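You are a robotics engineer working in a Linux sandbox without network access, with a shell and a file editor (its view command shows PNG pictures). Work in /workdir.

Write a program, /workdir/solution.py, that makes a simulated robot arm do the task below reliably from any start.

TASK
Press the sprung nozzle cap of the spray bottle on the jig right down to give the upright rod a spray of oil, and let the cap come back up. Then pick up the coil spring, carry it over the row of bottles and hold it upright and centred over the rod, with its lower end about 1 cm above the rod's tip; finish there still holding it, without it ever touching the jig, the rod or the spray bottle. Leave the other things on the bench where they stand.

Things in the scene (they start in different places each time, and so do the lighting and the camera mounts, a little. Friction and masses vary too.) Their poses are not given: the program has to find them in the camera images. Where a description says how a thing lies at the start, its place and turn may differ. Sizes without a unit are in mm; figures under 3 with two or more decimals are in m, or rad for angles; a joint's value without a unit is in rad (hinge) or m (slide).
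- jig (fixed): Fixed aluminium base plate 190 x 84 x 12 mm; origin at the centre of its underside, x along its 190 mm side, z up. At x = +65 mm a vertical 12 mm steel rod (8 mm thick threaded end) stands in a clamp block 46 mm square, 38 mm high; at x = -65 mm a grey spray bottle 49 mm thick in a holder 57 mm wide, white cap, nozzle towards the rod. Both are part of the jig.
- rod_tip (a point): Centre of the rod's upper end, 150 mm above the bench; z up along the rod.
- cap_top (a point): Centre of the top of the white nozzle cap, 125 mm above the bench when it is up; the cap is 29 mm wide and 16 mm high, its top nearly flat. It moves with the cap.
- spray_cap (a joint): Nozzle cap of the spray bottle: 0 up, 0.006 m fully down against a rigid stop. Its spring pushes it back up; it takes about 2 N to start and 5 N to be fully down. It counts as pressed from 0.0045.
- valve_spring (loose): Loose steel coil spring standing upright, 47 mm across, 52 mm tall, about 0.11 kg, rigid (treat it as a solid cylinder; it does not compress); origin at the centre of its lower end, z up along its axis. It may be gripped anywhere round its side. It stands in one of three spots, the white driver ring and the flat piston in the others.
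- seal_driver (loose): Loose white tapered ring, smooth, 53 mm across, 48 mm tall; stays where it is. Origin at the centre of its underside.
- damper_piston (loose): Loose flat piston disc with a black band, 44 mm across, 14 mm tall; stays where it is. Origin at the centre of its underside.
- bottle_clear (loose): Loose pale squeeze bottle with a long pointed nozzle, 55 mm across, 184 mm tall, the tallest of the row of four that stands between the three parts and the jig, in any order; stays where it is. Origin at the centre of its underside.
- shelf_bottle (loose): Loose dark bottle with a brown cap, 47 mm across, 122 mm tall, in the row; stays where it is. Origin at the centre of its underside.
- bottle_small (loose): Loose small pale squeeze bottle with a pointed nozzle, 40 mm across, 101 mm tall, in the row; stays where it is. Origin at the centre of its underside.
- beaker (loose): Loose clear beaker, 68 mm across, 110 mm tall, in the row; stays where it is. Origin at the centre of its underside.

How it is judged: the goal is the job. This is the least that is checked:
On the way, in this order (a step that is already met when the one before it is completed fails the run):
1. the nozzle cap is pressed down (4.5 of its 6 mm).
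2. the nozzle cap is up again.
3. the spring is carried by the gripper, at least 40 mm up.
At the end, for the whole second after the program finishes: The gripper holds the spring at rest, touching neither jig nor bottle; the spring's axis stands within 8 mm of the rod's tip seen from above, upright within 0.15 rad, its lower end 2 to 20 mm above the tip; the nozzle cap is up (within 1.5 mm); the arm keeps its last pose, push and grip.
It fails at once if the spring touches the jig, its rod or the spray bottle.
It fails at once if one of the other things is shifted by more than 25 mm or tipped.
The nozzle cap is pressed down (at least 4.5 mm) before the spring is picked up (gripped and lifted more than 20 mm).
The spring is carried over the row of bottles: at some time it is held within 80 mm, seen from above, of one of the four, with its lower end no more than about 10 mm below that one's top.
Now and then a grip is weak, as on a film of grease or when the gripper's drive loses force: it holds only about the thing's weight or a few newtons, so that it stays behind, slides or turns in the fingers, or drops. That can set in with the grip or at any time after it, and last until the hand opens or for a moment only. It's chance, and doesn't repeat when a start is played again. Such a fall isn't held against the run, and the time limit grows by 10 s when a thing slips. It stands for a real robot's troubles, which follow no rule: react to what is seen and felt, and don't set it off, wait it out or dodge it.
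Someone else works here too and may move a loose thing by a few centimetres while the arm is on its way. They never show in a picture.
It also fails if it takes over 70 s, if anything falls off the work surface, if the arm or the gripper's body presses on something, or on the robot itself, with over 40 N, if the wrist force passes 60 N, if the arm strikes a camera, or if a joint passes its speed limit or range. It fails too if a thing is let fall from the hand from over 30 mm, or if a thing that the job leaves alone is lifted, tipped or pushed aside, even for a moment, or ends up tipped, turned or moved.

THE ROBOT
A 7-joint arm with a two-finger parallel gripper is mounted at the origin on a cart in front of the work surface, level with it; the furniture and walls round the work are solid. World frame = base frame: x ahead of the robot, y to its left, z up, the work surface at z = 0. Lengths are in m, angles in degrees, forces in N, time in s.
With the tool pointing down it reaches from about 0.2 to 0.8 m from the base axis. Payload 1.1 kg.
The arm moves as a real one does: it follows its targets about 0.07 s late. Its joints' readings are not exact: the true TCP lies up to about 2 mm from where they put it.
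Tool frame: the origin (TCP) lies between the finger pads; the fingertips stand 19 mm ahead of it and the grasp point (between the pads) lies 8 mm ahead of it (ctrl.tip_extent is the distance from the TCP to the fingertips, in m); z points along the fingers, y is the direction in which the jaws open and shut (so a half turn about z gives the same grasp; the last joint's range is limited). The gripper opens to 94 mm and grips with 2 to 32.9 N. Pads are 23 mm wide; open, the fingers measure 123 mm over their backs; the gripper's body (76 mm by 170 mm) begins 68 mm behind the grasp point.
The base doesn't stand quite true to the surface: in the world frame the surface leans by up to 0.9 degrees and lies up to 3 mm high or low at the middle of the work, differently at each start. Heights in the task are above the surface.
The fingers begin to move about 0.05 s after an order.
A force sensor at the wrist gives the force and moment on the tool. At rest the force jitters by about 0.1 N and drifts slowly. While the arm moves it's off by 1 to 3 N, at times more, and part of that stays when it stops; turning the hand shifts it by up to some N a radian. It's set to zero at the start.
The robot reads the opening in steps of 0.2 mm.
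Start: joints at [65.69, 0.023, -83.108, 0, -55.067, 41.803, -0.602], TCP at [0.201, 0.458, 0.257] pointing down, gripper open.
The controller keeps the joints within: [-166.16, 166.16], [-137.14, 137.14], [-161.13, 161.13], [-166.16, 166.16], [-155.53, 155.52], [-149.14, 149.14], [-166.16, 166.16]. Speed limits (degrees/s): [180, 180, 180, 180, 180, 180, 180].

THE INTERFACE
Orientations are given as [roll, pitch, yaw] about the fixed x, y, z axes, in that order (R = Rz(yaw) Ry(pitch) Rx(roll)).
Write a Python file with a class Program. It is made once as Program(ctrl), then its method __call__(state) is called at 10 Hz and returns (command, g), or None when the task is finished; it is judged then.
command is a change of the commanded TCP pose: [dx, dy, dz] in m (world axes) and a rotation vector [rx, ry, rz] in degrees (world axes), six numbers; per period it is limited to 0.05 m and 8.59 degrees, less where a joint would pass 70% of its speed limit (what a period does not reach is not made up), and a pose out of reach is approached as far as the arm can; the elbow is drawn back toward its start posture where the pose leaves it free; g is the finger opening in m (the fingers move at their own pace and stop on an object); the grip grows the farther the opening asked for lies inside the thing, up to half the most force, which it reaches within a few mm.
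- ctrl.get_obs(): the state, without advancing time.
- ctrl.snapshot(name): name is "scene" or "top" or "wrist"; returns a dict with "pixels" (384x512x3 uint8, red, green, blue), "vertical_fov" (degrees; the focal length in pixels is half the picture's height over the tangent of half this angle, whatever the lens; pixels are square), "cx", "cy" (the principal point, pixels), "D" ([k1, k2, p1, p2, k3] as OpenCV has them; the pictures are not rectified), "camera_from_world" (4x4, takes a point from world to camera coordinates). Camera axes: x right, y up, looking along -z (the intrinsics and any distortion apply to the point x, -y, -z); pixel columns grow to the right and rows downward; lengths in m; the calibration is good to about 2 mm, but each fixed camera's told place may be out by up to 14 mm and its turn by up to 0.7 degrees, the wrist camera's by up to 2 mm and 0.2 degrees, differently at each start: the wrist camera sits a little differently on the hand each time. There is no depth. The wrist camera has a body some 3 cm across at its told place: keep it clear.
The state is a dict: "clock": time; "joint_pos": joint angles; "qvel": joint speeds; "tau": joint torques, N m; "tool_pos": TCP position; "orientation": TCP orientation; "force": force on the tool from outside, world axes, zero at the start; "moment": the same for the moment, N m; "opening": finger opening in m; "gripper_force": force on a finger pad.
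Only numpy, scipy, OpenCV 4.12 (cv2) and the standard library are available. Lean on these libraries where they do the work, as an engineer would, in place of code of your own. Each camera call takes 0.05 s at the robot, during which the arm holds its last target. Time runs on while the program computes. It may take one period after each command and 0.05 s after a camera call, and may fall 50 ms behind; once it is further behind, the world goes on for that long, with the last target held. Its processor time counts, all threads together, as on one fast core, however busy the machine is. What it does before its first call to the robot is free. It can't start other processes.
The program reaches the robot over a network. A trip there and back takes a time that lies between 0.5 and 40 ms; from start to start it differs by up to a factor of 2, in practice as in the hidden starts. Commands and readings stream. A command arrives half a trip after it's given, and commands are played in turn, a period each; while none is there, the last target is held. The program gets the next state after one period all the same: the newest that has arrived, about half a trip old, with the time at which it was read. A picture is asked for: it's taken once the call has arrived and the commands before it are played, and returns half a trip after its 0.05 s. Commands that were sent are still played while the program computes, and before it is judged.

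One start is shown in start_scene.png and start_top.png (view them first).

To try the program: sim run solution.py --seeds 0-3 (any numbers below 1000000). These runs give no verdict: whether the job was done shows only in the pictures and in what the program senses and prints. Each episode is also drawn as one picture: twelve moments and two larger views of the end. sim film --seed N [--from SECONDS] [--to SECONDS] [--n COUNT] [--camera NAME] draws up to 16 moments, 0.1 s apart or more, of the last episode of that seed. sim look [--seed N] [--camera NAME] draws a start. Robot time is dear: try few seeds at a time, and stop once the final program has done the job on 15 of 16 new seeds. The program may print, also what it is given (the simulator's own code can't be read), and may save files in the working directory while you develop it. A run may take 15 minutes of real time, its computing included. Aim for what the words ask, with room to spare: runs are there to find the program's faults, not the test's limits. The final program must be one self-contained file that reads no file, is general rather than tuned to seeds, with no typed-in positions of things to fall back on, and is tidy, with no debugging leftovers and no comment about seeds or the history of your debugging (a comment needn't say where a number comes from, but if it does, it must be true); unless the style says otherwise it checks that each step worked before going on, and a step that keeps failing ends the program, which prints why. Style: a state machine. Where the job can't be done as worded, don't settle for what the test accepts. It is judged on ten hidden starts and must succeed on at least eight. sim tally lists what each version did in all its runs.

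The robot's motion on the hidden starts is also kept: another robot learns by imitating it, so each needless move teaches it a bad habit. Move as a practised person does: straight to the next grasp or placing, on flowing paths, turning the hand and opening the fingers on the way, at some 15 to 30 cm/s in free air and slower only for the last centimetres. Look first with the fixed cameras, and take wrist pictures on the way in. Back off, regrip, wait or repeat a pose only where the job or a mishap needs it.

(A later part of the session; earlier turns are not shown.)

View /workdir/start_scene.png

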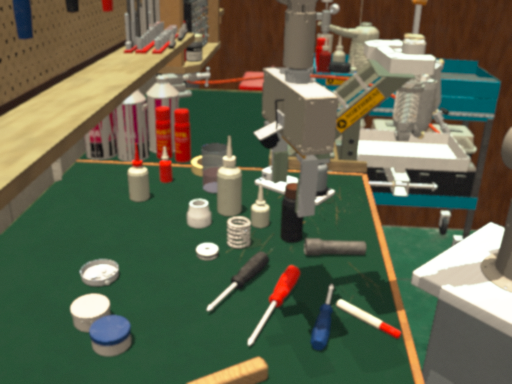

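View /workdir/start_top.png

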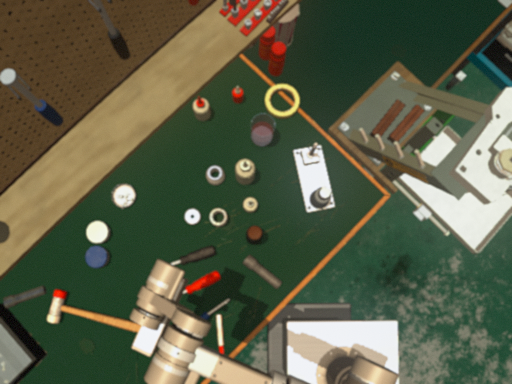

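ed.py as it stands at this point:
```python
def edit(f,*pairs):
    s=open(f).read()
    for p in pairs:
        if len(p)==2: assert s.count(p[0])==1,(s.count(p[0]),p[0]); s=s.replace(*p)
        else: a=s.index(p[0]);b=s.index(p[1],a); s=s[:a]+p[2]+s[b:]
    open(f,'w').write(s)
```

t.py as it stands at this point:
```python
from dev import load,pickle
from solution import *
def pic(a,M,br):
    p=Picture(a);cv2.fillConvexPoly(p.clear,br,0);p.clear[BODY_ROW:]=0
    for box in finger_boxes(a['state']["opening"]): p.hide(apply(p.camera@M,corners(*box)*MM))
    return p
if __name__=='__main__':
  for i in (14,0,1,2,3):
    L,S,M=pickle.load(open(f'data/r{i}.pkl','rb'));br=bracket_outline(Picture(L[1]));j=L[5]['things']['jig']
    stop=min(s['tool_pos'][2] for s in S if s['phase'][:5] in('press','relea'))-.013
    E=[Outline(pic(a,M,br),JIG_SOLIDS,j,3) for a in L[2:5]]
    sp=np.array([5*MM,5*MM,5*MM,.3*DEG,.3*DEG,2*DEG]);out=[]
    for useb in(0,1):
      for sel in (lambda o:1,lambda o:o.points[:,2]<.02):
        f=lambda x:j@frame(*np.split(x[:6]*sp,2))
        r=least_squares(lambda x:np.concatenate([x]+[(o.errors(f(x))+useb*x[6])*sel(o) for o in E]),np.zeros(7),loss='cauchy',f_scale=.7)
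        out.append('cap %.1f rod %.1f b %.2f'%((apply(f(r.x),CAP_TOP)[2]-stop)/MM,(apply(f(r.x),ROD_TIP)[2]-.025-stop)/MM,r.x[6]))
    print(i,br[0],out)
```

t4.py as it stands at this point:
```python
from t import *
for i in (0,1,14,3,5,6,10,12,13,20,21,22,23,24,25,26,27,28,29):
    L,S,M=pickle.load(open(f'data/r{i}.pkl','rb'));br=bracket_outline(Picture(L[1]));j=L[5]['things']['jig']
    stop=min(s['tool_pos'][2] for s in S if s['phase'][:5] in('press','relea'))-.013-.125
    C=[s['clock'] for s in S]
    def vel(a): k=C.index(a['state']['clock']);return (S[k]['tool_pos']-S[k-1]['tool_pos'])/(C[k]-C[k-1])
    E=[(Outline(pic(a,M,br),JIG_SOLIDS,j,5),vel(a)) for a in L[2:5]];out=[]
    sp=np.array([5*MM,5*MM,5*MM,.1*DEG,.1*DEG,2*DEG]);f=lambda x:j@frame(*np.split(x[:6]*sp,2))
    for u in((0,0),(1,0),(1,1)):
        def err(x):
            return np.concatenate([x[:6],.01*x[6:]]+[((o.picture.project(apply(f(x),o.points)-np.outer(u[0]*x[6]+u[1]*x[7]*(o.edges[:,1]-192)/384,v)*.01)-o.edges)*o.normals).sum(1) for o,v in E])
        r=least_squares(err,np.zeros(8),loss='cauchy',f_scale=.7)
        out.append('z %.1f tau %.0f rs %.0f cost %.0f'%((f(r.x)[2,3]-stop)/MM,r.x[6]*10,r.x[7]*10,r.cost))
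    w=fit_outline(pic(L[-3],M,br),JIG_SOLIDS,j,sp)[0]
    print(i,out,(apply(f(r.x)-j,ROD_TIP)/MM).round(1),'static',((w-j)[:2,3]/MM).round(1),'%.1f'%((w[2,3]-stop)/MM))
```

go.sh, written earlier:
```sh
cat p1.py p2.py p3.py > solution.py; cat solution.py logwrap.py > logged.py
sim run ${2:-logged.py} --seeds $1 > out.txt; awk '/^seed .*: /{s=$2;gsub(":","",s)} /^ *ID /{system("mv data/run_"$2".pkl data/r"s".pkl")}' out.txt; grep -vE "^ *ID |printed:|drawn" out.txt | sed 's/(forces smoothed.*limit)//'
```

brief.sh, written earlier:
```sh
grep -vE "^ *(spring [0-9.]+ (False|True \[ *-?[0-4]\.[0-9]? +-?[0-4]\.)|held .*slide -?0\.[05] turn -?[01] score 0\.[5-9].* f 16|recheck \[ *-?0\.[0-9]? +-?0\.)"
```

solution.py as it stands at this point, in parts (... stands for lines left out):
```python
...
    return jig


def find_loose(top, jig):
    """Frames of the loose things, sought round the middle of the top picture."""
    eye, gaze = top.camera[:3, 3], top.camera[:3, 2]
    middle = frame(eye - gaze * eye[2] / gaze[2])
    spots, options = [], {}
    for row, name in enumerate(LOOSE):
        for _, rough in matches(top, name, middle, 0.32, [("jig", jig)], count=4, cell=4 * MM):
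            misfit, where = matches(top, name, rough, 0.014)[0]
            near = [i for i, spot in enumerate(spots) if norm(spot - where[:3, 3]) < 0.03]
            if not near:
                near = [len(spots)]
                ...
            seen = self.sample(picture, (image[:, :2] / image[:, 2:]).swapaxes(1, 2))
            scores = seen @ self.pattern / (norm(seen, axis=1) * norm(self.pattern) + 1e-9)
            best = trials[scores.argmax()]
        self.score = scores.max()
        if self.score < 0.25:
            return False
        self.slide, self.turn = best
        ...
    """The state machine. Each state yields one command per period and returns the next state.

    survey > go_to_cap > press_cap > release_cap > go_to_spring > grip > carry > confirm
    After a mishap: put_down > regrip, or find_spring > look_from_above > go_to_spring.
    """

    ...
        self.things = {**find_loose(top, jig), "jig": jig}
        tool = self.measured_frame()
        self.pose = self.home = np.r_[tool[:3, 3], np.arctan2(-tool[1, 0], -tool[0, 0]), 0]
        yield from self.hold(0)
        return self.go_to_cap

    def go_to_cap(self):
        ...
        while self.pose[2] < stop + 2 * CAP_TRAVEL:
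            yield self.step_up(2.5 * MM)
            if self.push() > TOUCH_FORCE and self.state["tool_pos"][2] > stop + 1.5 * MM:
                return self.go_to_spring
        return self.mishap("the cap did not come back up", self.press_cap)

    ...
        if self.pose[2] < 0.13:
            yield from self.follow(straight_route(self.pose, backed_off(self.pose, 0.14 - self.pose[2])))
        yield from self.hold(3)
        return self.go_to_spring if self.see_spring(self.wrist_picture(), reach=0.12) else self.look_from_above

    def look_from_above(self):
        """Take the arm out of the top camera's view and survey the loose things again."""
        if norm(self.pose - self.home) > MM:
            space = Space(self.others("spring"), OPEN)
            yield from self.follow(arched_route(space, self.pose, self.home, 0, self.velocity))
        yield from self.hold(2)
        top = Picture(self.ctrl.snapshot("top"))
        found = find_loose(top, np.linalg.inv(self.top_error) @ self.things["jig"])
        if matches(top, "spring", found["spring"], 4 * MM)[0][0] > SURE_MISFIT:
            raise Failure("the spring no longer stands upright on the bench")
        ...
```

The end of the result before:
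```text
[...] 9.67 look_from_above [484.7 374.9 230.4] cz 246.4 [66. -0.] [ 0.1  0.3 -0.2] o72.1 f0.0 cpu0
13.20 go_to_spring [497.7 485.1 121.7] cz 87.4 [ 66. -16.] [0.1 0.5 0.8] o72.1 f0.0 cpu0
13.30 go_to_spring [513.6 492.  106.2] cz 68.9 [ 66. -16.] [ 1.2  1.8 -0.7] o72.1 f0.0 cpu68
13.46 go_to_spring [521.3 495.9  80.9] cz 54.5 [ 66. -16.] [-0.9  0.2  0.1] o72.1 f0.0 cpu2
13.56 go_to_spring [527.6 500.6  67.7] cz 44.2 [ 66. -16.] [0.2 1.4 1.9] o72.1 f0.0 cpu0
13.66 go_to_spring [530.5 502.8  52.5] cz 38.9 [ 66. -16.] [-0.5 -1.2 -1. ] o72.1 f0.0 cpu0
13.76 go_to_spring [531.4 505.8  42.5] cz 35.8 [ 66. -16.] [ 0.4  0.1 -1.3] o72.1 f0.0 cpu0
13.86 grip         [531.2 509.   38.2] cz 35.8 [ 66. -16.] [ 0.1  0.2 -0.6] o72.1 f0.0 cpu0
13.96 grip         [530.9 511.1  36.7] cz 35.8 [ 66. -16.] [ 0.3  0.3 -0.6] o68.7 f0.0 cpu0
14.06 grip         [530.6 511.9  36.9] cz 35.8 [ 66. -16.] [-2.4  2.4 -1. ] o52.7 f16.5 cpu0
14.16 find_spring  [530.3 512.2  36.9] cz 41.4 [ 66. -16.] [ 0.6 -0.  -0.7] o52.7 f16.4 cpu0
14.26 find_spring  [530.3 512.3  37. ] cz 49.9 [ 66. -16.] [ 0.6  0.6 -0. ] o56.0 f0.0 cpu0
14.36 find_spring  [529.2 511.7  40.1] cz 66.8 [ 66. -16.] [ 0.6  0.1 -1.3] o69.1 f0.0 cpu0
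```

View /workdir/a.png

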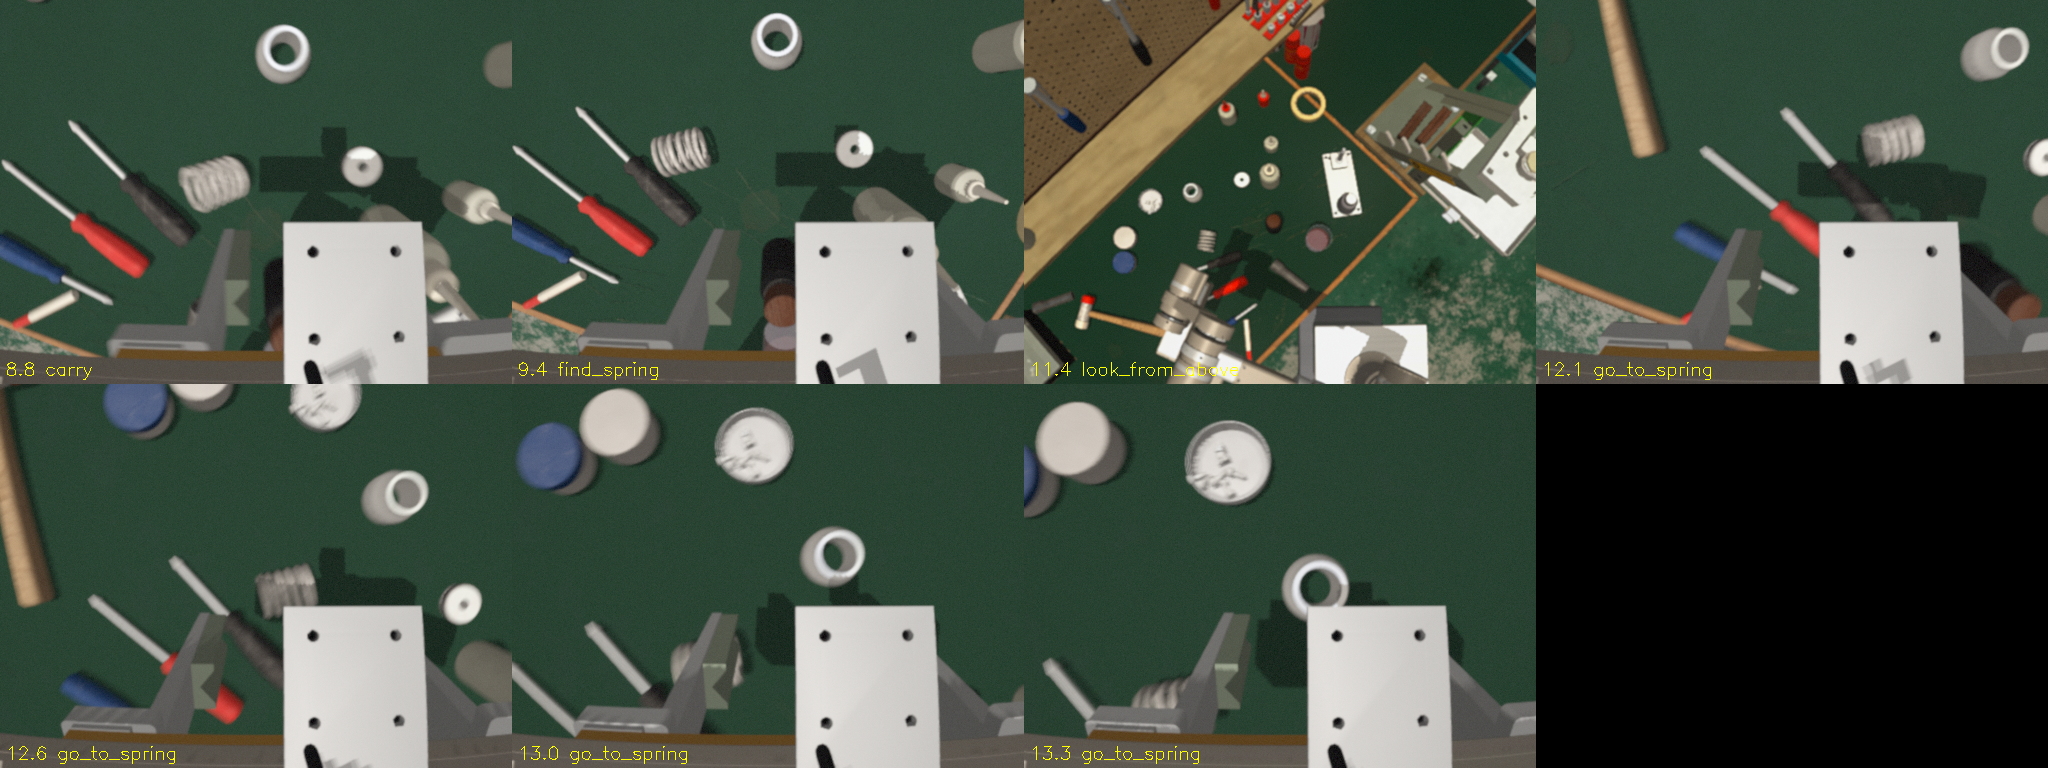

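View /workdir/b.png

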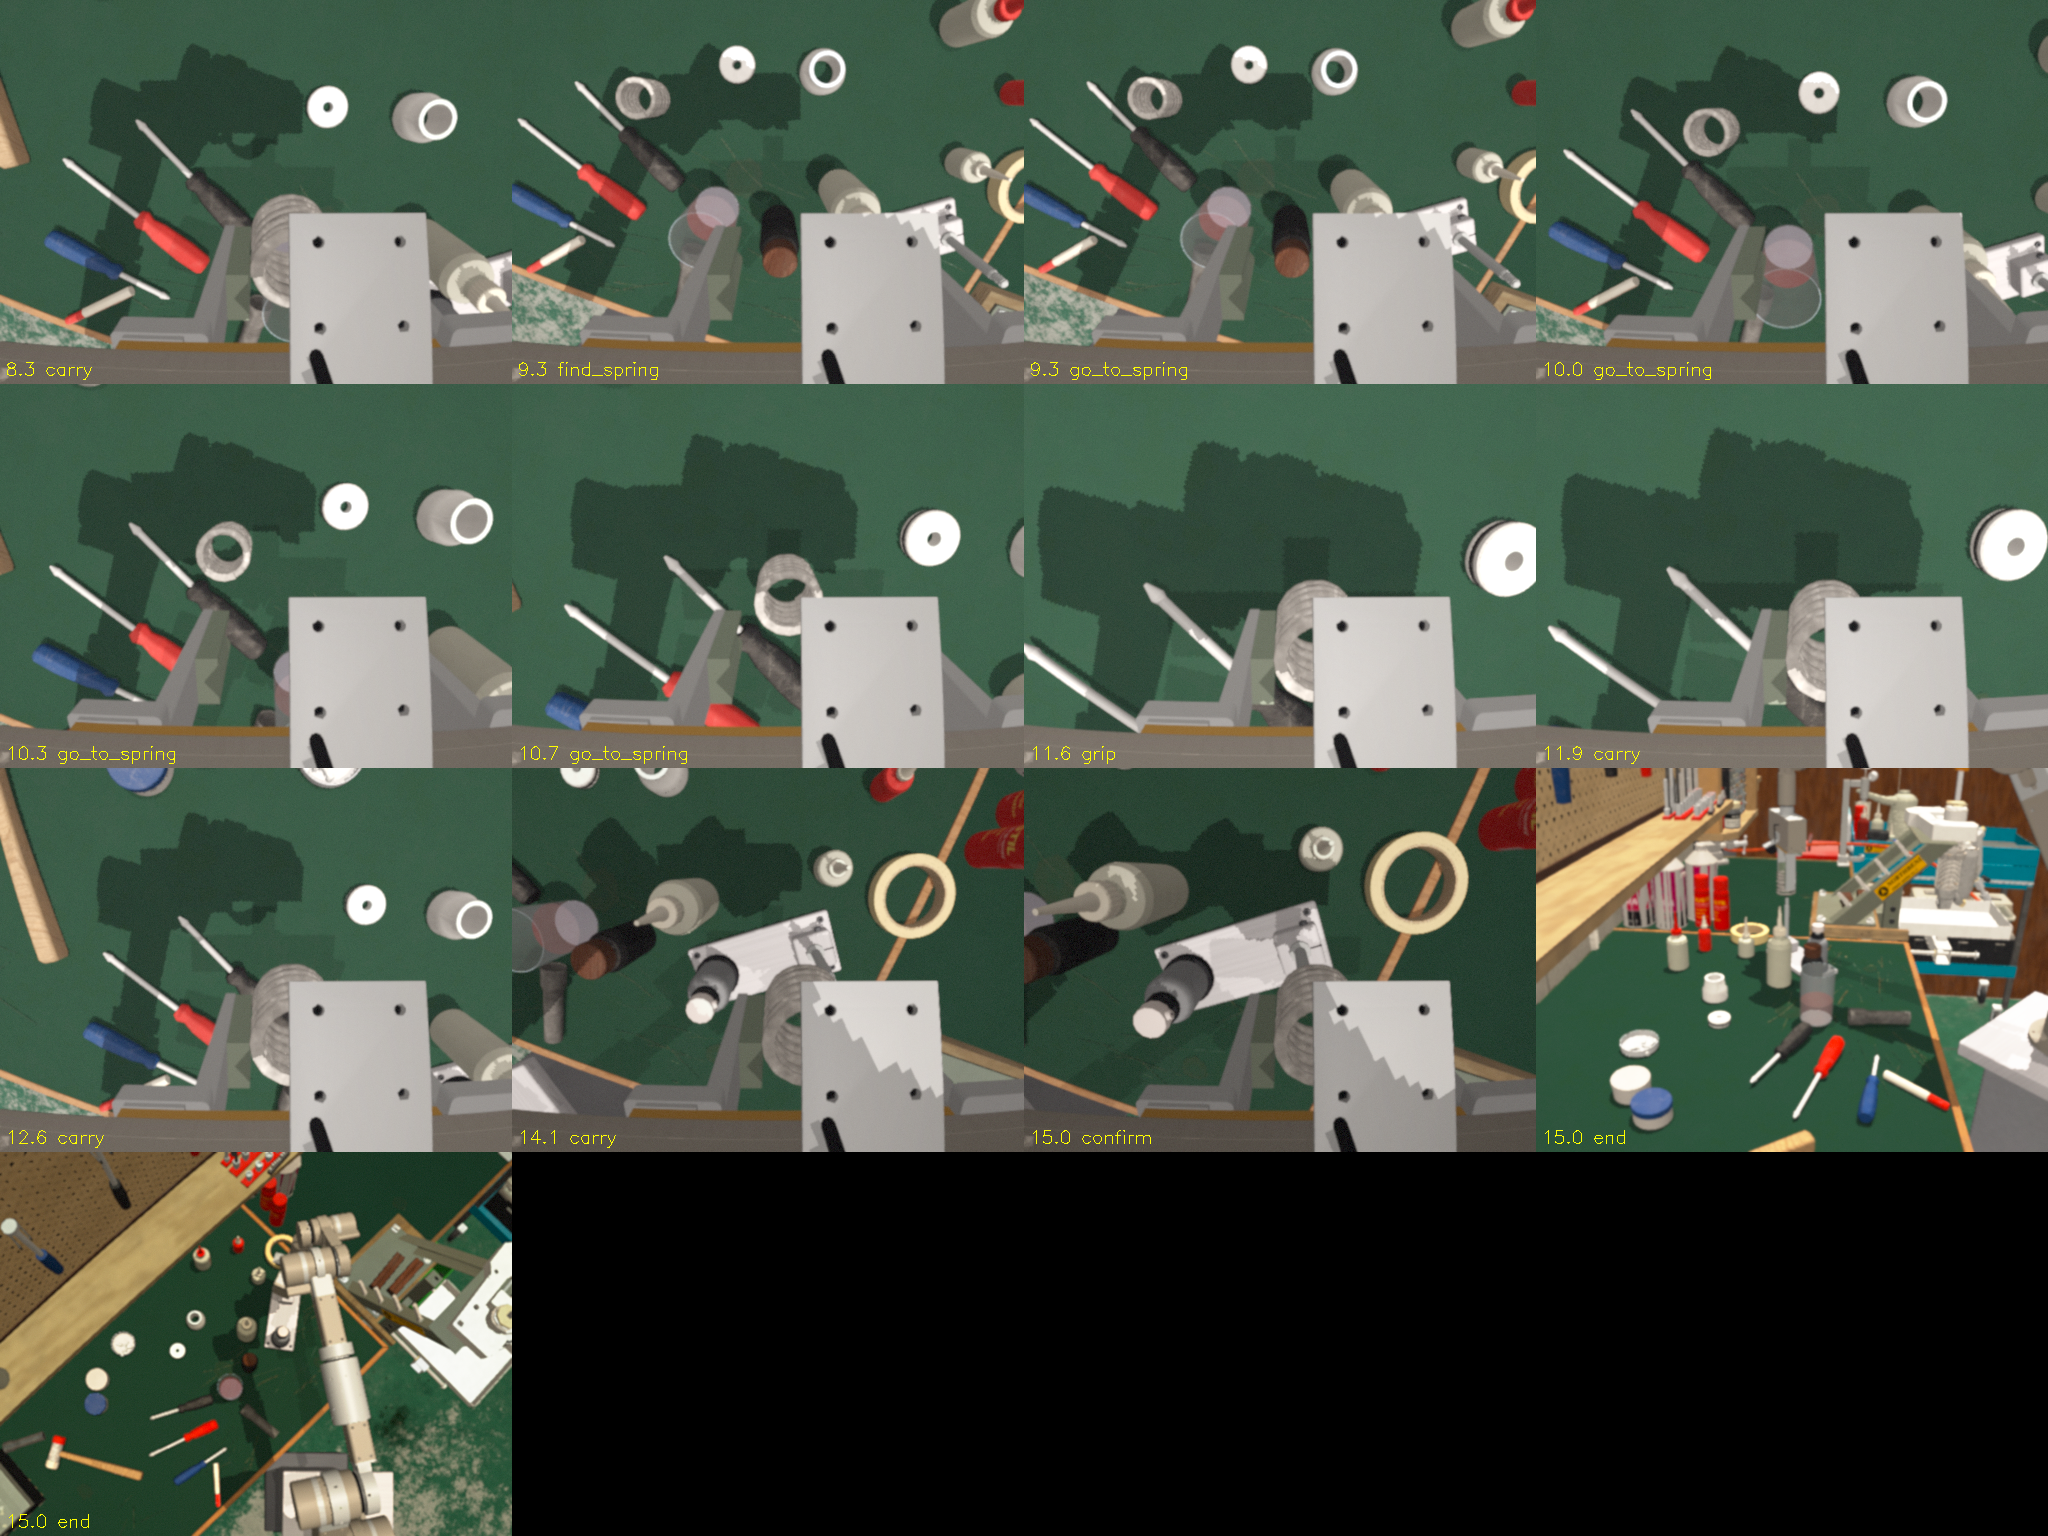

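```bash
cd /workdir; python3 - <<'E'
from ed import edit
edit('p1.py',('''def find_loose(top, jig):''','''    spots, options''','''def sightings(top, name, known):
    """The best fits (misfit, frame) of a thing round the middle of the top picture, off the `known`."""
    eye, gaze = top.camera[:3, 3], top.camera[:3, 2]
    middle = frame(eye - gaze * eye[2] / gaze[2])
    return [matches(top, name, rough, 0.014)[0]
            for _, rough in matches(top, name, middle, 0.32, known, count=4, cell=4 * MM)]


def find_loose(top, jig):
    """Frames of the loose things: the likeliest way to share them out among the spots sighted."""
'''),
("        for _, rough in matches(top, name, middle, 0.32, [(\"jig\", jig)], count=4, cell=4 * MM):\n            misfit, where = matches(top, name, rough, 0.014)[0]\n","        for misfit, where in sightings(top, name, [(\"jig\", jig)]):\n"),
("        self.score = scores.max()\n        if self.score < 0.25:","        if scores.max() < 0.3:"))
edit('p3.py',('''        """Take the arm out''','''        if norm(self.pose - self.home)''','''        """Take the arm out of the top camera's view and seek the spring between the other things."""\n'''),
("        found = find_loose(","        return self.go_to_spring",'''        known = [(name, np.linalg.inv(self.top_error) @ where) for name, where in self.others("spring")]
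        misfit, spring = min(sightings(top, "spring", known), key=lambda sighting: sighting[0])
        if misfit > min(SURE_MISFIT, matches(top, "driver", spring, 6 * MM)[0][0]):
            raise Failure("the spring no longer stands upright on the bench")
        self.things["spring"], self.outlines["spring"] = self.top_error @ spring, []
'''),
("        yield from self.hold(0)\n","        yield from ()  # this state needs no motion\n"))
edit('logwrap.py',("h.score","0.99"))
E
cat p1.py p2.py p3.py > solution.py; cat > t4.py <<'E'
from t import *
L,S,M=pickle.load(open('data/r26.pkl','rb'));a=[a for a in L if a['phase']=='look_from_above'][0]
for name,shot,ref in [('lying',a,L[0])]+[(i,load(i)['top'],load(i)['top']) for i in range(0,16,2)]:
    t0=Picture(ref);j=find_jig(t0);T=find_loose(t0,j);T['jig']=j;s=T.pop('spring');top=Picture(shot)
    m,w=min(sightings(top,'spring',list(T.items())),key=lambda x:x[0]);print(name,round(m,2),round(matches(top,'driver',w,.006)[0][0],2),(w-s)[:2,3].round(3))
E
python3 t4.py; OMP_NUM_THREADS=1 python3 plantest.py | tail -1
cat p1.py p2.py p3.py logwrap.py > injected.py; cat >> injected.py <<'E'
    done = False
    def confirm(s):
        if not s.done: s.done = True; s.height_error += .005
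        print('  confirm', (apply(s.measured_frame(), s.held.in_tool[:3,3]) - s.over_rod())/MM)
        return (yield from _P.confirm(s))
E
bash go.sh 7 injected.py | bash brief.sh; ls -t pics | head -1; awk 'length>118' solution.py; wc -l solution.py; sed -n '/the hand and its paths/,$p' solution.py
```

```text
lying 0.44 0.33 [-0.068  0.046]
0 0.08 0.1 [0. 0.]
2 0.09 0.16 [0. 0.]
4 0.08 0.11 [0. 0.]
6 0.09 0.08 [0. 0.]
8 0.08 0.12 [0. 0.]
10 0.08 0.1 [0. 0.]
12 0.09 0.14 [0. 0.]
14 0.09 0.07 [0. 0.]
182 182
seed 7: ran (12.56 s, 0.13 s of it while the program computed)
  peaks : {'wrist_N': 10.13, 'joint_speed': 0.17}
      stop err -1.9 force 9.8 [99, 152, 194] [-3.  0.  0.] [-0.1 -0.2]
      plan [74.  0.] room 23
      confirm [ 0.41412406 -0.6273465  -1.47594008]
      confirm [ 0.68575976 -0.56143375 -3.86323743]
      confirm [-0.17803736  0.55480954  0.19138713]
    Done: the rod is sprayed and the spring is held over its tip.
1 run
film_43_7.png
1056 solution.py
# ---------------------------------------------------------------- the hand and its paths

PERIOD = 0.1
SPEED, ACCELERATION, BRAKING, TURN_RATE = 0.27, 0.8, 0.45, 75 * DEG
FINGERTIP, GRASP_POINT = 19 * MM, 8 * MM
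GRIP_HEIGHT = 30 * MM
OPEN, SQUEEZE, SHUT = 72 * MM, 36 * MM, 0.0
LEANS = np.array([0, -8, 8, -16, 16, -24, 24, -32]) * DEG
CLEARANCE = 22 * MM
OVER_BOTTLE = 60 * MM  # how near, seen from above, the spring passes a bottle of the row

# The shelf over the back of the bench is part of the cell: its bearing, distance and front edge.
TO_SHELF, SHELF_DISTANCE = np.array([1, 1, 0]) / np.sqrt(2), 0.78
SHELF = np.array([(SHELF_DISTANCE + depth) * TO_SHELF + along * np.cross(TO_SHELF, UP) + height * UP
                  for depth, along, height in product((0, 0.04), np.arange(-0.24, 0.5, 0.02), (0.295, 0.325))])
UNDER_SHELF = np.array([0.09, 0.125])  # TCP heights between which the hand comes out from under it

# Boxes (low corner, high corner) in the tool frame, in mm.
HAND = [((-38, -85, -160), (27, 85, -60)),      # body
        ((-64, -20, -120), (0, 20, -62)),       # bracket
        ((-93, 0, -153), (-38, 36, -117)),      # camera
        ((-42, -42, -400), (42, 42, -160))]     # wrist
HAND_CORNERS = np.vstack([corners(*box) for box in HAND[:3]]) * MM
BODY_ROW = 322  # the hand's body fills the wrist picture from here down
SHOULDER, WRIST_BACK, ARM_REACH = 0.28 * UP, 0.3, 0.81


def finger_boxes(opening):
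    inner = opening / 2 / MM
    return [((-12, low, -70), (12, low + 15, 19)) for low in (inner, -inner - 15)]


def hand_turns(poses):
    poses = np.atleast_2d(poses)
    return Rotation.from_euler("ZY", np.c_[poses[:, 3], np.pi + poses[:, 4]])


def hand_frame(pose):
    return frame(pose[:3], hand_turns(pose).as_rotvec()[0])


def backed_off(poses, distance):
    """Poses drawn back along the fingers."""
    return poses - np.pad(hand_turns(poses).apply(UP), ((0, 0), (0, 2))).reshape(np.shape(poses)) * distance


def overhang(poses):
    """How far the hand must move away from the shelf to rise past it from each pose."""
    poses = np.atleast_2d(poses)
    out = hand_turns(poses).inv().apply(TO_SHELF)
    backs = np.maximum([0.13, 0.23] - poses[:, 2:3], 0) / np.cos(poses[:, 4:])
    extent = poses[:, :3] @ TO_SHELF + (out @ HAND_CORNERS.T).max(axis=1) - (backs * out[:, 2:]).min(axis=1)
    return np.maximum(extent + CLEARANCE - SHELF_DISTANCE, 0)


def way_out(poses, rise):
    """Poses raised by `rise` along the fingers, and out from under the shelf where needed."""
    poses = np.atleast_2d(poses)
    raised = backed_off(poses, rise / np.cos(poses[:, 4:]))
    share = (raised[:, 2] - np.maximum(poses[:, 2], UNDER_SHELF[0])) / np.ptp(UNDER_SHELF)
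    raised[:, :3] -= np.outer(overhang(poses) * share.clip(0, 1), TO_SHELF)
    return raised


class Space:
    """Tells how far the hand, with what it holds, stays from the things and the shelf."""

    def __init__(self, things, opening, held=None):
        self.points = np.float32(np.vstack([SHELF] + [apply(where, SKIN[name]) for name, where in things]))
        self.boxes = np.float32(HAND + finger_boxes(opening)) * np.float32(MM)
        self.held = held

    def clearance(self, poses):
        """The distance at each pose, up to 4 cm; the end of the arm's reach counts as a wall."""
        axes = np.float32(hand_turns(poses).as_matrix())
        reach = ARM_REACH - norm(poses[:, :3] - WRIST_BACK * axes[..., 2] - SHOULDER, axis=1)
        local = (self.points - np.float32(poses[:, None, :3])) @ axes
        near = (abs(local[..., 0] + 0.03) < 0.11) & (abs(local[..., 1]) < 0.125) & (local[..., 2] < 0.11)
        local = np.ascontiguousarray(local[near].T)
        gaps = [((local - np.clip(local, low[:, None], high[:, None])) ** 2).sum(axis=0) for low, high in self.boxes]
        if self.held is not None:
            x, y, z = apply(np.linalg.inv(self.held), local.T).T
            gaps.append((np.hypot(x, y) - SPRING_R).clip(0) ** 2 + (z - z.clip(0, SPRING_H)) ** 2)
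        squares = np.full(near.shape, 0.04 ** 2)
        squares[near] = np.min(gaps, axis=0)
        return np.minimum(np.sqrt(squares.min(axis=1)), reach)

    def access(self, poses):
        """The least clearance on the way in to each pose."""
        ways = np.vstack([way_out(poses, (0.23 - poses[:, 2:3]).clip(0, rise)) for rise in (0, 0.045, 0.09, 0.15)])
        return self.clearance(ways).reshape(-1, len(poses)).min(axis=0)


def rounded(points, radius, straight):
    """A line through the points with its corners rounded, sampled about every 5 mm.

    The first and last `straight` of it are left straight.
    """
    points = np.array(points)
    points = points[np.append(True, norm(np.diff(points, axis=0), axis=1) > 1e-6)]
    legs = np.diff(points, axis=0)
    lengths = norm(legs, axis=1)
    room = lengths / 2
    room[[0, -1]] = np.maximum(lengths[[0, -1]] - straight, 0)
    cuts = legs * (np.minimum(room, radius) / lengths)[:, None]
    t = np.linspace(0, 1, 16)[:, None]
    bends = [corner - (1 - t) ** 2 * before + t ** 2 * after
             for corner, before, after in zip(points[1:-1], cuts, cuts[1:])]
    line = np.vstack([points[0], *bends, points[-1]])
    run = distances(line)
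    return resample(line, run, np.linspace(0, run[-1], max(int(run[-1] / 0.005), 8)))


def distances(line):
    return np.append(0, np.cumsum(norm(np.diff(line[:, :3], axis=0), axis=1)))


def resample(rows, marks, wanted):
    return np.column_stack([np.interp(wanted, marks, column) for column in rows.T])


def timed(path, speed=0.0):
    """One pose per period along a path, starting at `speed` and ending at rest."""
    legs = np.diff(path, axis=0)
    steps = np.maximum(norm(legs[:, :3], axis=1), 1e-6)
    bending = norm(np.diff(legs[:, :3] / steps[:, None], axis=0), axis=1) / steps[1:]
    turning = norm(legs[1:, 3:], axis=1) / steps[1:]
    speeds = np.r_[speed, np.minimum(np.sqrt(1.5 * ACCELERATION / (bending + 1e-6)),
                                     TURN_RATE / (turning + 1e-6)).clip(max=SPEED), 0]
    for i, step in enumerate(steps):
        speeds[i + 1] = min(speeds[i + 1], np.sqrt(speeds[i] ** 2 + 2 * ACCELERATION * step))
    for i, step in reversed(list(enumerate(steps))):
        speeds[i] = min(speeds[i], np.sqrt(speeds[i + 1] ** 2 + 2 * BRAKING * step))
    times = np.append(0, np.cumsum(2 * steps / (speeds[1:] + speeds[:-1])))
    return resample(path, times, np.linspace(0, times[-1], int(np.ceil(times[-1] / PERIOD)) + 1)[1:])


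def straight_route(start, goal):
    return timed(np.linspace(start, goal, 12))


def arches(start, goal, drop, vias, velocity):
    """Ever higher arches from `start` to `goal`, round or square, the hand turning on the way."""
    def flank(pose):
        knees = [z for z in UNDER_SHELF if pose[2] < z < height - 0.01 and overhang(pose)[0] > 6 * MM]
        return [way_out(pose, max(z - pose[2], 0))[0, :3] for z in knees + [height]]

    lead = start + np.append(velocity * 0.2, [0, 0])
    for via, above, radius in product(vias, drop + np.arange(0, 0.15, 0.02), (0.12, 0.05)):
        height = goal[2] + above
        middle = [] if via is None else [np.append(via, height)]
        straight = np.array([0.2 * max(height - lead[2], 0), 0.45 * drop])
        line = rounded([start[:3], lead[:3], *flank(lead), *middle, *flank(goal)[::-1], goal[:3]], radius,
                       straight * [not velocity.any(), 1])
        run = distances(line) - straight[0]
        share = ease(run / max(run[-1] - 0.5 * above, MM))
        yield np.c_[line, start[3:] + np.outer(share, goal[3:] - start[3:])]


def arched_route(space, start, goal, drop, velocity, vias=(None,), accept=lambda path: True):
    """The lowest clear arch that `accept` agrees to, coming down on `goal` by at least `drop`.

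    `vias` are alternative (x, y) points to bend the arch towards, in order of preference.
    """
    ends = np.array([start, goal])
    tightest, fingers = 0.85 * space.access(ends), hand_turns(ends).apply(UP)
    best, best_spare, best_gap = None, -np.inf, 0
    for path in filter(accept, arches(start, goal, drop, vias, velocity)):
        gap = space.clearance(path[::3])
        aside = norm(np.cross(path[::3, None, :3] - ends[:, :3], fingers), axis=2)
        spare = gap - (tightest + 0.3 * aside).min(axis=1).clip(max=CLEARANCE)
        if spare.min() > best_spare + MM:
            best, best_spare, best_gap = path, spare.min(), gap[spare < 0].min(initial=1)
        if best_spare > -MM:
            break
    if best_gap < 4 * MM:
        raise Failure("there is no clear way for the hand")
    return timed(best, norm(velocity))


def headings_at(point, heading):
    """Headings in steps from `heading` that the last joint allows with the hand at `point`."""
    headings = heading + np.arange(-300, 301, 10) * DEG
    return headings[abs(headings - np.arctan2(point[1], point[0])) < 145 * DEG]


def easiest_pose(space, poses, start, purpose):
    """Of `poses`, the one with room round it that needs least turning from `start` and least lean."""
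    def worth(room):
        return np.interp(room / MM, (0, 10, 15, 22), (-25, 0, 4, 6))

    effort = 3 * abs(poses[:, 3] - start[3]) + 18 * abs(poses[:, 4]) + 130 * overhang(poses)
    best, best_score, best_room = None, -np.inf, 0
    for batch in np.array_split(np.argsort(effort), 12):
        if worth(np.inf) - effort[batch[0]] <= best_score:
            break
        room = space.access(poses[batch])
        score = worth(room) - effort[batch]
        if score.max() > best_score:
            best, best_score, best_room = poses[batch[score.argmax()]], score.max(), room[score.argmax()]
    if best_room < 2 * MM:
        raise Failure(f"there is no room to {purpose}")
    return best


def grasp_pose(space, spring, start):
    """The pose for gripping the standing spring."""
    point = apply(spring, GRIP_HEIGHT * UP)
    poses = np.array([(*point, *angles) for angles in product(headings_at(point, start[3]), LEANS)])
    return easiest_pose(space, backed_off(poses, GRASP_POINT), start, "grip the spring")


def holding(held, foot, heading):
    """The pose that has the spring (`held`, in the tool frame) upright, its lower end at `foot`."""
    pose = np.r_[foot, heading, np.arctan2(held[0, 2], -held[2, 2])]
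    pose[:3] -= hand_frame(pose)[:3, :3] @ held[:3, 3]
    return pose


def placing_pose(space, held, foot, start):
    poses = np.array([holding(held, foot, heading) for heading in headings_at(foot, start[3])])
    return easiest_pose(space, poses, start, "bring the spring in")


def row_crossings(tops, start, goal):
    """Points over the bottles (`tops`) by which to go from `start` to `goal`, shortest way first.

    None stands for the straight way, where that passes over one of them already.
    """
    line = np.linspace(start[:2], goal[:2], 60)
    vias, straight = [], []
    for top in tops[:, :2]:
        offset = min(line - top, key=norm)
        if norm(offset) < OVER_BOTTLE - 8 * MM:
            straight = [None]
        else:
            vias.append(top + offset / norm(offset) * (OVER_BOTTLE - 22 * MM))
    return straight + sorted(vias, key=lambda via: norm(via - line[0]) + norm(via - line[-1]))[:2]


# ---------------------------------------------------------------- the job

HOVER = 10 * MM
JIG_SPREAD = np.array([5 * MM, 5 * MM, 3 * MM, 0.2 * DEG, 0.2 * DEG, 2 * DEG])
TOUCH_FORCE, PRESS_FORCE, BUMP_FORCE = 1.3, 7.5, 12.0  # N, at the wrist
FIRM_GRIP, FULL_GRIP = 10.0, 15.0  # N, on a pad
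MAX_SLIDE, MAX_TURN = 16 * MM, 14 * DEG  # more slip than this calls for a new grip
SPRING_LOOKS = (0.34, 0.23, 0.13, 0.06)  # wrist pictures, by distance still to go
TRIES = 5


class Program:
    """The state machine. Each state yields one command per period and returns the next state.

    survey > go_to_cap > press_cap > release_cap > go_to_spring > grip > carry > confirm
    After a mishap: put_down > regrip, or find_spring > look_from_above > go_to_spring.
    """

    def __init__(self, ctrl):
        self.ctrl = ctrl
        self.state = None                   # the newest readings
        self.pose = self.home = None        # the commanded pose, and the one at the start
        self.velocity = np.zeros(3)
        self.opening = SHUT
        self.route = []                     # poses still to be commanded
        self.mount = self.bracket = None    # the tool and its bracket as the wrist camera has them
        self.things = {}                    # name: frame; for the spring, where it last stood
        self.top_error = np.eye(4)          # corrects places seen by the top camera
        self.outlines = {"jig": [], "spring": []}
        self.height_error = 0.0             # corrects the jig's height as seen to that felt
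        self.free_force = 0.0               # upward force reading just above the cap
        self.held = None
        self.machine = self.run()

    def __call__(self, state):
        self.state = state
        return next(self.machine, None)

    def run(self):
        state, visits = self.survey, Counter()
        try:
            while state:
                visits[state] += 1
                if visits[state] > TRIES:
                    raise Failure(f"no success in {TRIES} tries")
                state = yield from state()
            print("Done: the rod is sprayed and the spring is held over its tip.")
        except Failure as failure:
            print(f"Stopped in state '{state.__name__}': {failure}.")

    def mishap(self, what, state):
        print(f"{self.state['clock']:.1f} s: {what}; next: {state.__name__}.")
        return state

    # ---- moving

    def step(self, pose):
        """The command that moves the target to `pose`."""
        turn = (hand_turns(pose) * hand_turns(self.pose).inv()).as_rotvec(degrees=True)[0]
        shift = pose[:3] - self.pose[:3]
        self.pose, self.velocity = pose, shift / PERIOD
        return np.r_[shift, turn], self.opening

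    def step_up(self, height):
        return self.step(self.pose + [0, 0, height, 0, 0])

    def advance(self):
        pose, self.route = self.route[0], self.route[1:]
        return self.step(pose)

    def hold(self, periods):
        for _ in range(periods):
            yield self.step(self.pose)

    def follow(self, route):
        for pose in route:
            yield self.step(pose)
< truncated lines 339-391 >
...[BODY_ROW:] = 0
        for box in finger_boxes(self.state["opening"]):
            picture.hide(apply(picture.camera @ self.mount, corners(*box) * MM))
        return picture

    def see_jig(self, picture):
        """Refine the jig's frame; the first sight of it also corrects the top camera's layout."""
        jig, earlier = self.things["jig"], self.outlines["jig"]
        if not earlier:
            misfit, jig = matches(picture, "jig", jig, 0.045, cell=3 * MM)[0]
            if misfit > MAX_MISFIT:
                return
        jig, outline = fit_outline(picture, JIG_SOLIDS, jig, JIG_SPREAD, earlier)
        if outline.support(jig) < 35:
            return
        earlier.append(outline)
        shift = frame(jig[:3, 3] - self.things["jig"][:3, 3])
        self.top_error = shift @ self.top_error
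        self.things = {name: shift @ where for name, where in self.things.items()}
        self.things["jig"] = jig

    def gauge_jig(self):
        """At rest on the cap's stop: place the jig from a still picture, and level all by touch."""
        jig, outline = fit_outline(self.wrist_picture(), JIG_SOLIDS, self.things["jig"], JIG_SPREAD)
        if outline.support(jig) >= 60:
            self.things["jig"] = jig
        felt = self.state["tool_pos"][2] - FINGERTIP + CAP_TRAVEL
        self.height_error = felt - apply(self.things["jig"], CAP_TOP)[2]
        for where in [self.top_error] + [self.things[name] for name in LOOSE]:
            where[2, 3] = felt - CAP_TOP[2]

    def recheck_jig(self, picture):
        """Refine the jig's place from the hand's final stance, which cancels the mounting errors."""
        picture.hide(apply(picture.camera @ self.mount @ self.held.in_tool, SPRING_SOLIDS[0]))
        jig, outline = fit_outline(picture, JIG_SOLIDS, self.things["jig"], np.array([1, 1, 0, 0, 0, 0]) * MM)
        if outline.support(jig) >= 30 and norm(jig[:3, 3] - self.things["jig"][:3, 3]) < 6 * MM:
            self.things["jig"] = jig

    def track(self, picture, name, reach=0.06):
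        """Where a loose thing seems to stand now, as (misfit, frame)."""
        if picture.shows(apply(self.things[name], SKIN[name])) < 0.3:
            return np.inf, self.things[name]
        return matches(picture, name, self.things[name], reach, self.others(name), cell=2.5 * MM)[0]

    def see_neighbours(self, picture):
        for name in LOOSE[1:]:
            misfit, where = self.track(picture, name)
            if misfit < SURE_MISFIT and picture.shows(apply(where, SKIN[name])) > 0.7:
                self.things[name] = where

    def see_spring(self, picture, reach=0.06):
        """Find the standing spring near its last place; views of it unmoved also fix its height."""
        misfit, spring = self.track(picture, "spring", reach)
        if misfit > MAX_MISFIT:
            return False
        unmoved = norm(spring[:2, 3] - self.things["spring"][:2, 3]) < 6 * MM
        earlier = self.outlines["spring"] if unmoved else []
        spring, outline = fit_outline(picture, SPRING_SOLIDS, spring, np.array([5, 5, 1, 0, 0, 0]) * MM, earlier)
        if outline.support(spring) < (18 if misfit < SURE_MISFIT else 35):
            return False
        self.things["spring"], self.outlines["spring"] = spring, earlier + [outline]
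        return True

    def grip_is_sound(self, picture):
        """Measure the spring's slip; False if it is too much to carry on with."""
        return (self.held.update(picture, picture.camera @ self.mount)
                and self.held.slide < MAX_SLIDE and abs(self.held.turn) < MAX_TURN)

    # ---- states

    def survey(self):
        top = Picture(self.ctrl.snapshot("top"))
        self.wrist_picture()
        jig = find_jig(top)
        self.things = {**find_loose(top, jig), "jig": jig}
        tool = self.measured_frame()
        self.pose = self.home = np.r_[tool[:3, 3], np.arctan2(-tool[1, 0], -tool[0, 0]), 0]
        yield from ()  # this state needs no motion
        return self.go_to_cap

    def go_to_cap(self):
        """Bring the shut fingertips just over the cap, turned so that the rod is in view too."""
        def over_cap():
            return np.r_[apply(self.things["jig"], CAP_TOP) + (FINGERTIP + 2 * MM) * UP, heading, 0]

        jig = self.things["jig"]
        aside = wrap(self.pose[3] - np.arctan2(jig[1, 0], jig[0, 0]))
        heading = self.pose[3] - aside + np.copysign(np.clip(abs(aside), 45 * DEG, 75 * DEG), aside)
        self.route = arched_route(Space(self.things.items(), SHUT), self.pose, over_cap(), 0.09, self.velocity)
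        looks = [0.2, 0.13, 0.07]
        while len(self.route):
            if self.due(looks):
                self.see_jig(self.wrist_picture())
                if not looks and not self.outlines["jig"]:
                    raise Failure("the wrist camera does not find the jig")
                self.retarget(over_cap())
            yield self.advance()
        return self.press_cap

    def press_cap(self):
        """Push down, slower once in touch, until the force tells of the rigid stop."""
        lowest = apply(self.things["jig"], CAP_TOP)[2] + FINGERTIP - CAP_TRAVEL - 18 * MM
        forces, last_free = [], self.state["tool_pos"][2]
        while self.pose[2] > lowest:
            forces.append(self.state["force"][2])
            self.free_force = np.median(forces[:3])
            if self.push() > PRESS_FORCE:
                break
            if self.push() < TOUCH_FORCE:
                last_free = self.state["tool_pos"][2]
            yield self.step_up(-2 * MM if self.push() < TOUCH_FORCE else -MM)
        yield from self.hold(2)
        if self.push() > PRESS_FORCE - 1 and last_free - self.state["tool_pos"][2] > 0.75 * CAP_TRAVEL:
            self.gauge_jig()
            return self.release_cap
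        self.outlines["jig"].clear()
        return self.mishap("the cap was not felt to go down to its stop", self.go_to_cap)

    def release_cap(self):
        """Ease off, feeling the cap follow the fingertips up from its stop."""
        stop = self.state["tool_pos"][2]
        while self.pose[2] < stop + 2 * CAP_TRAVEL:
            yield self.step_up(2.5 * MM)
            if self.push() > TOUCH_FORCE and self.state["tool_pos"][2] > stop + 1.5 * MM:
                return self.go_to_spring
        return self.mishap("the cap did not come back up", self.press_cap)

    def plan_grasp(self, drop):
        space = Space(self.others("spring"), OPEN)
        grasp = grasp_pose(space, self.things["spring"], self.pose)
        self.route = arched_route(space, self.pose, grasp, drop, self.velocity)
        return space

    def go_to_spring(self):
        """Reach for the spring, watching on the way whether it or its neighbours have been moved."""
        planned = self.plan_grasp(0.1)
        looks, seen = list(SPRING_LOOKS), False
        while len(self.route):
            if self.bumped():
                return self.mishap("the hand touched something", self.find_spring)
            if norm(self.state["tool_pos"] - apply(self.things["jig"], CAP_TOP)) > FINGERTIP + 3 * MM:
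                self.opening = OPEN
            if self.due(looks) and len(self.route) > 2:
                picture, before = self.wrist_picture(), self.things["spring"][:3, 3]
                seen_before, seen = seen, self.see_spring(picture)
                if not (looks or seen or seen_before):
                    return self.mishap("the spring is not where it stood", self.find_spring)
                moved = self.things["spring"][:3, 3] - before
                if norm(moved) < 10 * MM:
                    self.retarget(self.route[-1] + np.r_[moved, 0, 0])
                    yield self.advance()
                self.see_neighbours(picture)
                room = Space(self.others("spring"), OPEN).clearance(self.route)
                if norm(moved) >= 10 * MM or (room < np.minimum(0.6 * planned.clearance(self.route), 10 * MM)).any():
                    planned = self.plan_grasp(np.clip(self.pose[2] - self.route[-1, 2] - 0.03, 0.07, 0.1))
                    looks = [mark for mark in SPRING_LOOKS if mark < self.to_go() - 0.03]
            yield self.advance()
        return self.grip

    def grip(self):
        """Shut the fingers, and note how the spring sits in them."""
        self.opening = SQUEEZE
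        yield from self.hold(3)
        for _ in range(3):
            if self.state["gripper_force"] < FIRM_GRIP:
                yield from self.hold(1)
        if not self.spring_in_jaws():
            return self.mishap("the fingers missed the spring", self.find_spring)
        picture = self.wrist_picture()
        tool = picture.camera @ self.mount
        centred = apply(tool, apply(np.linalg.inv(tool), self.things["spring"][:3, 3]) * [1, 0, 1])
        spring, _ = fit_outline(picture, SPRING_SOLIDS, frame(centred), np.array([1, 1, 0, 0, 0, 0]) * MM)
        self.things["spring"], self.outlines["spring"] = spring, []
        self.held = HeldSpring(picture, tool, spring)
        if self.state["gripper_force"] < FIRM_GRIP:
            return self.mishap("the grip is weak", self.regrip)
        return self.carry

    def carry(self):
        """Lift the spring over the row and down to the rod, making up for a small slip."""
        def over_row(path):
            offsets = (path[:, :3] + hand_turns(path).apply(self.held.in_tool[:3, 3]))[:, None] - tops
            return ((norm(offsets[..., :2], axis=2) < OVER_BOTTLE) & (offsets[..., 2] > 10 * MM)).any()

        tops = np.array([apply(self.things[name], HEIGHT[name] * UP) for name in ROW])
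        space = Space(self.others("spring"), 2 * SPRING_R, self.held.in_tool)
        if space.clearance(self.pose[None])[0] < 12 * MM:  # a brisk start makes the hand sway
            yield from self.follow(backed_off(self.pose, 3 * MM) for _ in range(4))
        goal = placing_pose(space, self.held.in_tool, self.over_rod(), self.pose)
        vias = row_crossings(tops, self.things["spring"][:3, 3], self.over_rod())
        self.route = arched_route(space, self.pose, goal, 0.04, self.velocity, vias, over_row)
        looks = [self.to_go() - 0.035, self.to_go() - 0.17, 0.07]
        while len(self.route):
            if not self.spring_in_jaws():
                return self.mishap("the spring has left the fingers", self.find_spring)
            if self.bumped():
                raise Failure("the hand or the spring ran into something")
            just_lifted = self.lift() < 0.06
            if just_lifted and self.state["gripper_force"] < FIRM_GRIP:
                return self.mishap("the grip has weakened", self.put_down)
            if self.state["gripper_force"] < FULL_GRIP and max(looks, default=0) < self.to_go() - 0.08:
                looks.append(self.to_go() - 0.06)
            if self.due(looks):
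                picture = self.wrist_picture()
                if not self.grip_is_sound(picture):
                    return self.mishap("the spring is slipping", self.put_down)
                if not looks:
                    self.recheck_jig(picture)
                self.retarget(holding(self.held.in_tool, self.over_rod(), goal[3]))
            yield self.advance()
        return self.confirm

    def confirm(self):
        """Check that the spring is at rest in the fingers and in its place, and trim that if need be."""
        yield from self.hold(3)
        if not self.spring_in_jaws():
            return self.mishap("the spring has left the fingers", self.find_spring)
        picture, slide = self.wrist_picture(), self.held.slide
        if not self.grip_is_sound(picture):
            return self.mishap("the spring is slipping", self.put_down)
        spring = self.measured_frame() @ self.held.in_tool
        if (norm(spring[:3, 3] - self.over_rod()) < 3.5 * MM and norm(spring[:2, 2]) < 0.07
                and self.held.slide - slide < 1.2 * MM):
            return None
        self.pose = np.r_[self.state["tool_pos"], self.pose[3:]]
        yield from self.follow(straight_route(self.pose, holding(self.held.in_tool, self.over_rod(), self.pose[3])))
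        return self.confirm

    def put_down(self):
        """Stand the spring back on its spot, feeling for the bench."""
        if self.lift() < 2 * MM:
            return self.regrip
        yield from self.brake()
        foot = self.things["spring"][:3, 3] - MM * UP
        goal = holding(self.held.in_tool, foot, self.pose[3])
        if norm(np.cross(goal[:3] - self.pose[:3], hand_frame(goal)[:3, 2])) < 10 * MM:
            self.route = straight_route(self.pose, goal)
        else:
            space = Space(self.others("spring"), OPEN, self.held.in_tool)
            goal = placing_pose(space, self.held.in_tool, foot, self.pose)
            self.route = arched_route(space, self.pose, goal, max(self.pose[2] - goal[2], 0.05), self.velocity)
        while len(self.route) and self.spring_in_jaws() and self.state["force"][2] < 5:
            yield self.advance()
        yield from self.hold(1)
        if not self.spring_in_jaws():
            return self.mishap("the spring has left the fingers", self.find_spring)
        if self.lift() > 25 * MM:
            raise Failure("something is in the way of putting the spring down")
        return self.regrip

    def regrip(self):
        """Open the fingers round the standing spring and bring them back to gripping height."""
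        self.opening = OPEN
        grasp = np.r_[apply(self.things["spring"], GRIP_HEIGHT * UP), self.pose[3:]]
        yield from self.follow(straight_route(self.pose, backed_off(grasp, GRASP_POINT)))
        yield from self.hold(2)
        return self.grip

    def find_spring(self):
        """Open the hand, get clear of the bench and look for the spring near its spot."""
        self.opening = OPEN
        yield from self.brake()
        if self.pose[2] < 0.13:
            yield from self.follow(straight_route(self.pose, backed_off(self.pose, 0.14 - self.pose[2])))
        yield from self.hold(3)
        return self.go_to_spring if self.see_spring(self.wrist_picture(), reach=0.12) else self.look_from_above

    def look_from_above(self):
        """Take the arm out of the top camera's view and seek the spring between the other things."""
        if norm(self.pose - self.home) > MM:
            space = Space(self.others("spring"), OPEN)
            yield from self.follow(arched_route(space, self.pose, self.home, 0, self.velocity))
        yield from self.hold(2)
        top = Picture(self.ctrl.snapshot("top"))
        known = [(name, np.linalg.inv(self.top_error) @ where) for name, where in self.others("spring")]
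        misfit, spring = min(sightings(top, "spring", known), key=lambda sighting: sighting[0])
        if misfit > min(SURE_MISFIT, matches(top, "driver", spring, 6 * MM)[0][0]):
            raise Failure("the spring no longer stands upright on the bench")
        self.things["spring"], self.outlines["spring"] = self.top_error @ spring, []
        return self.go_to_spring
```

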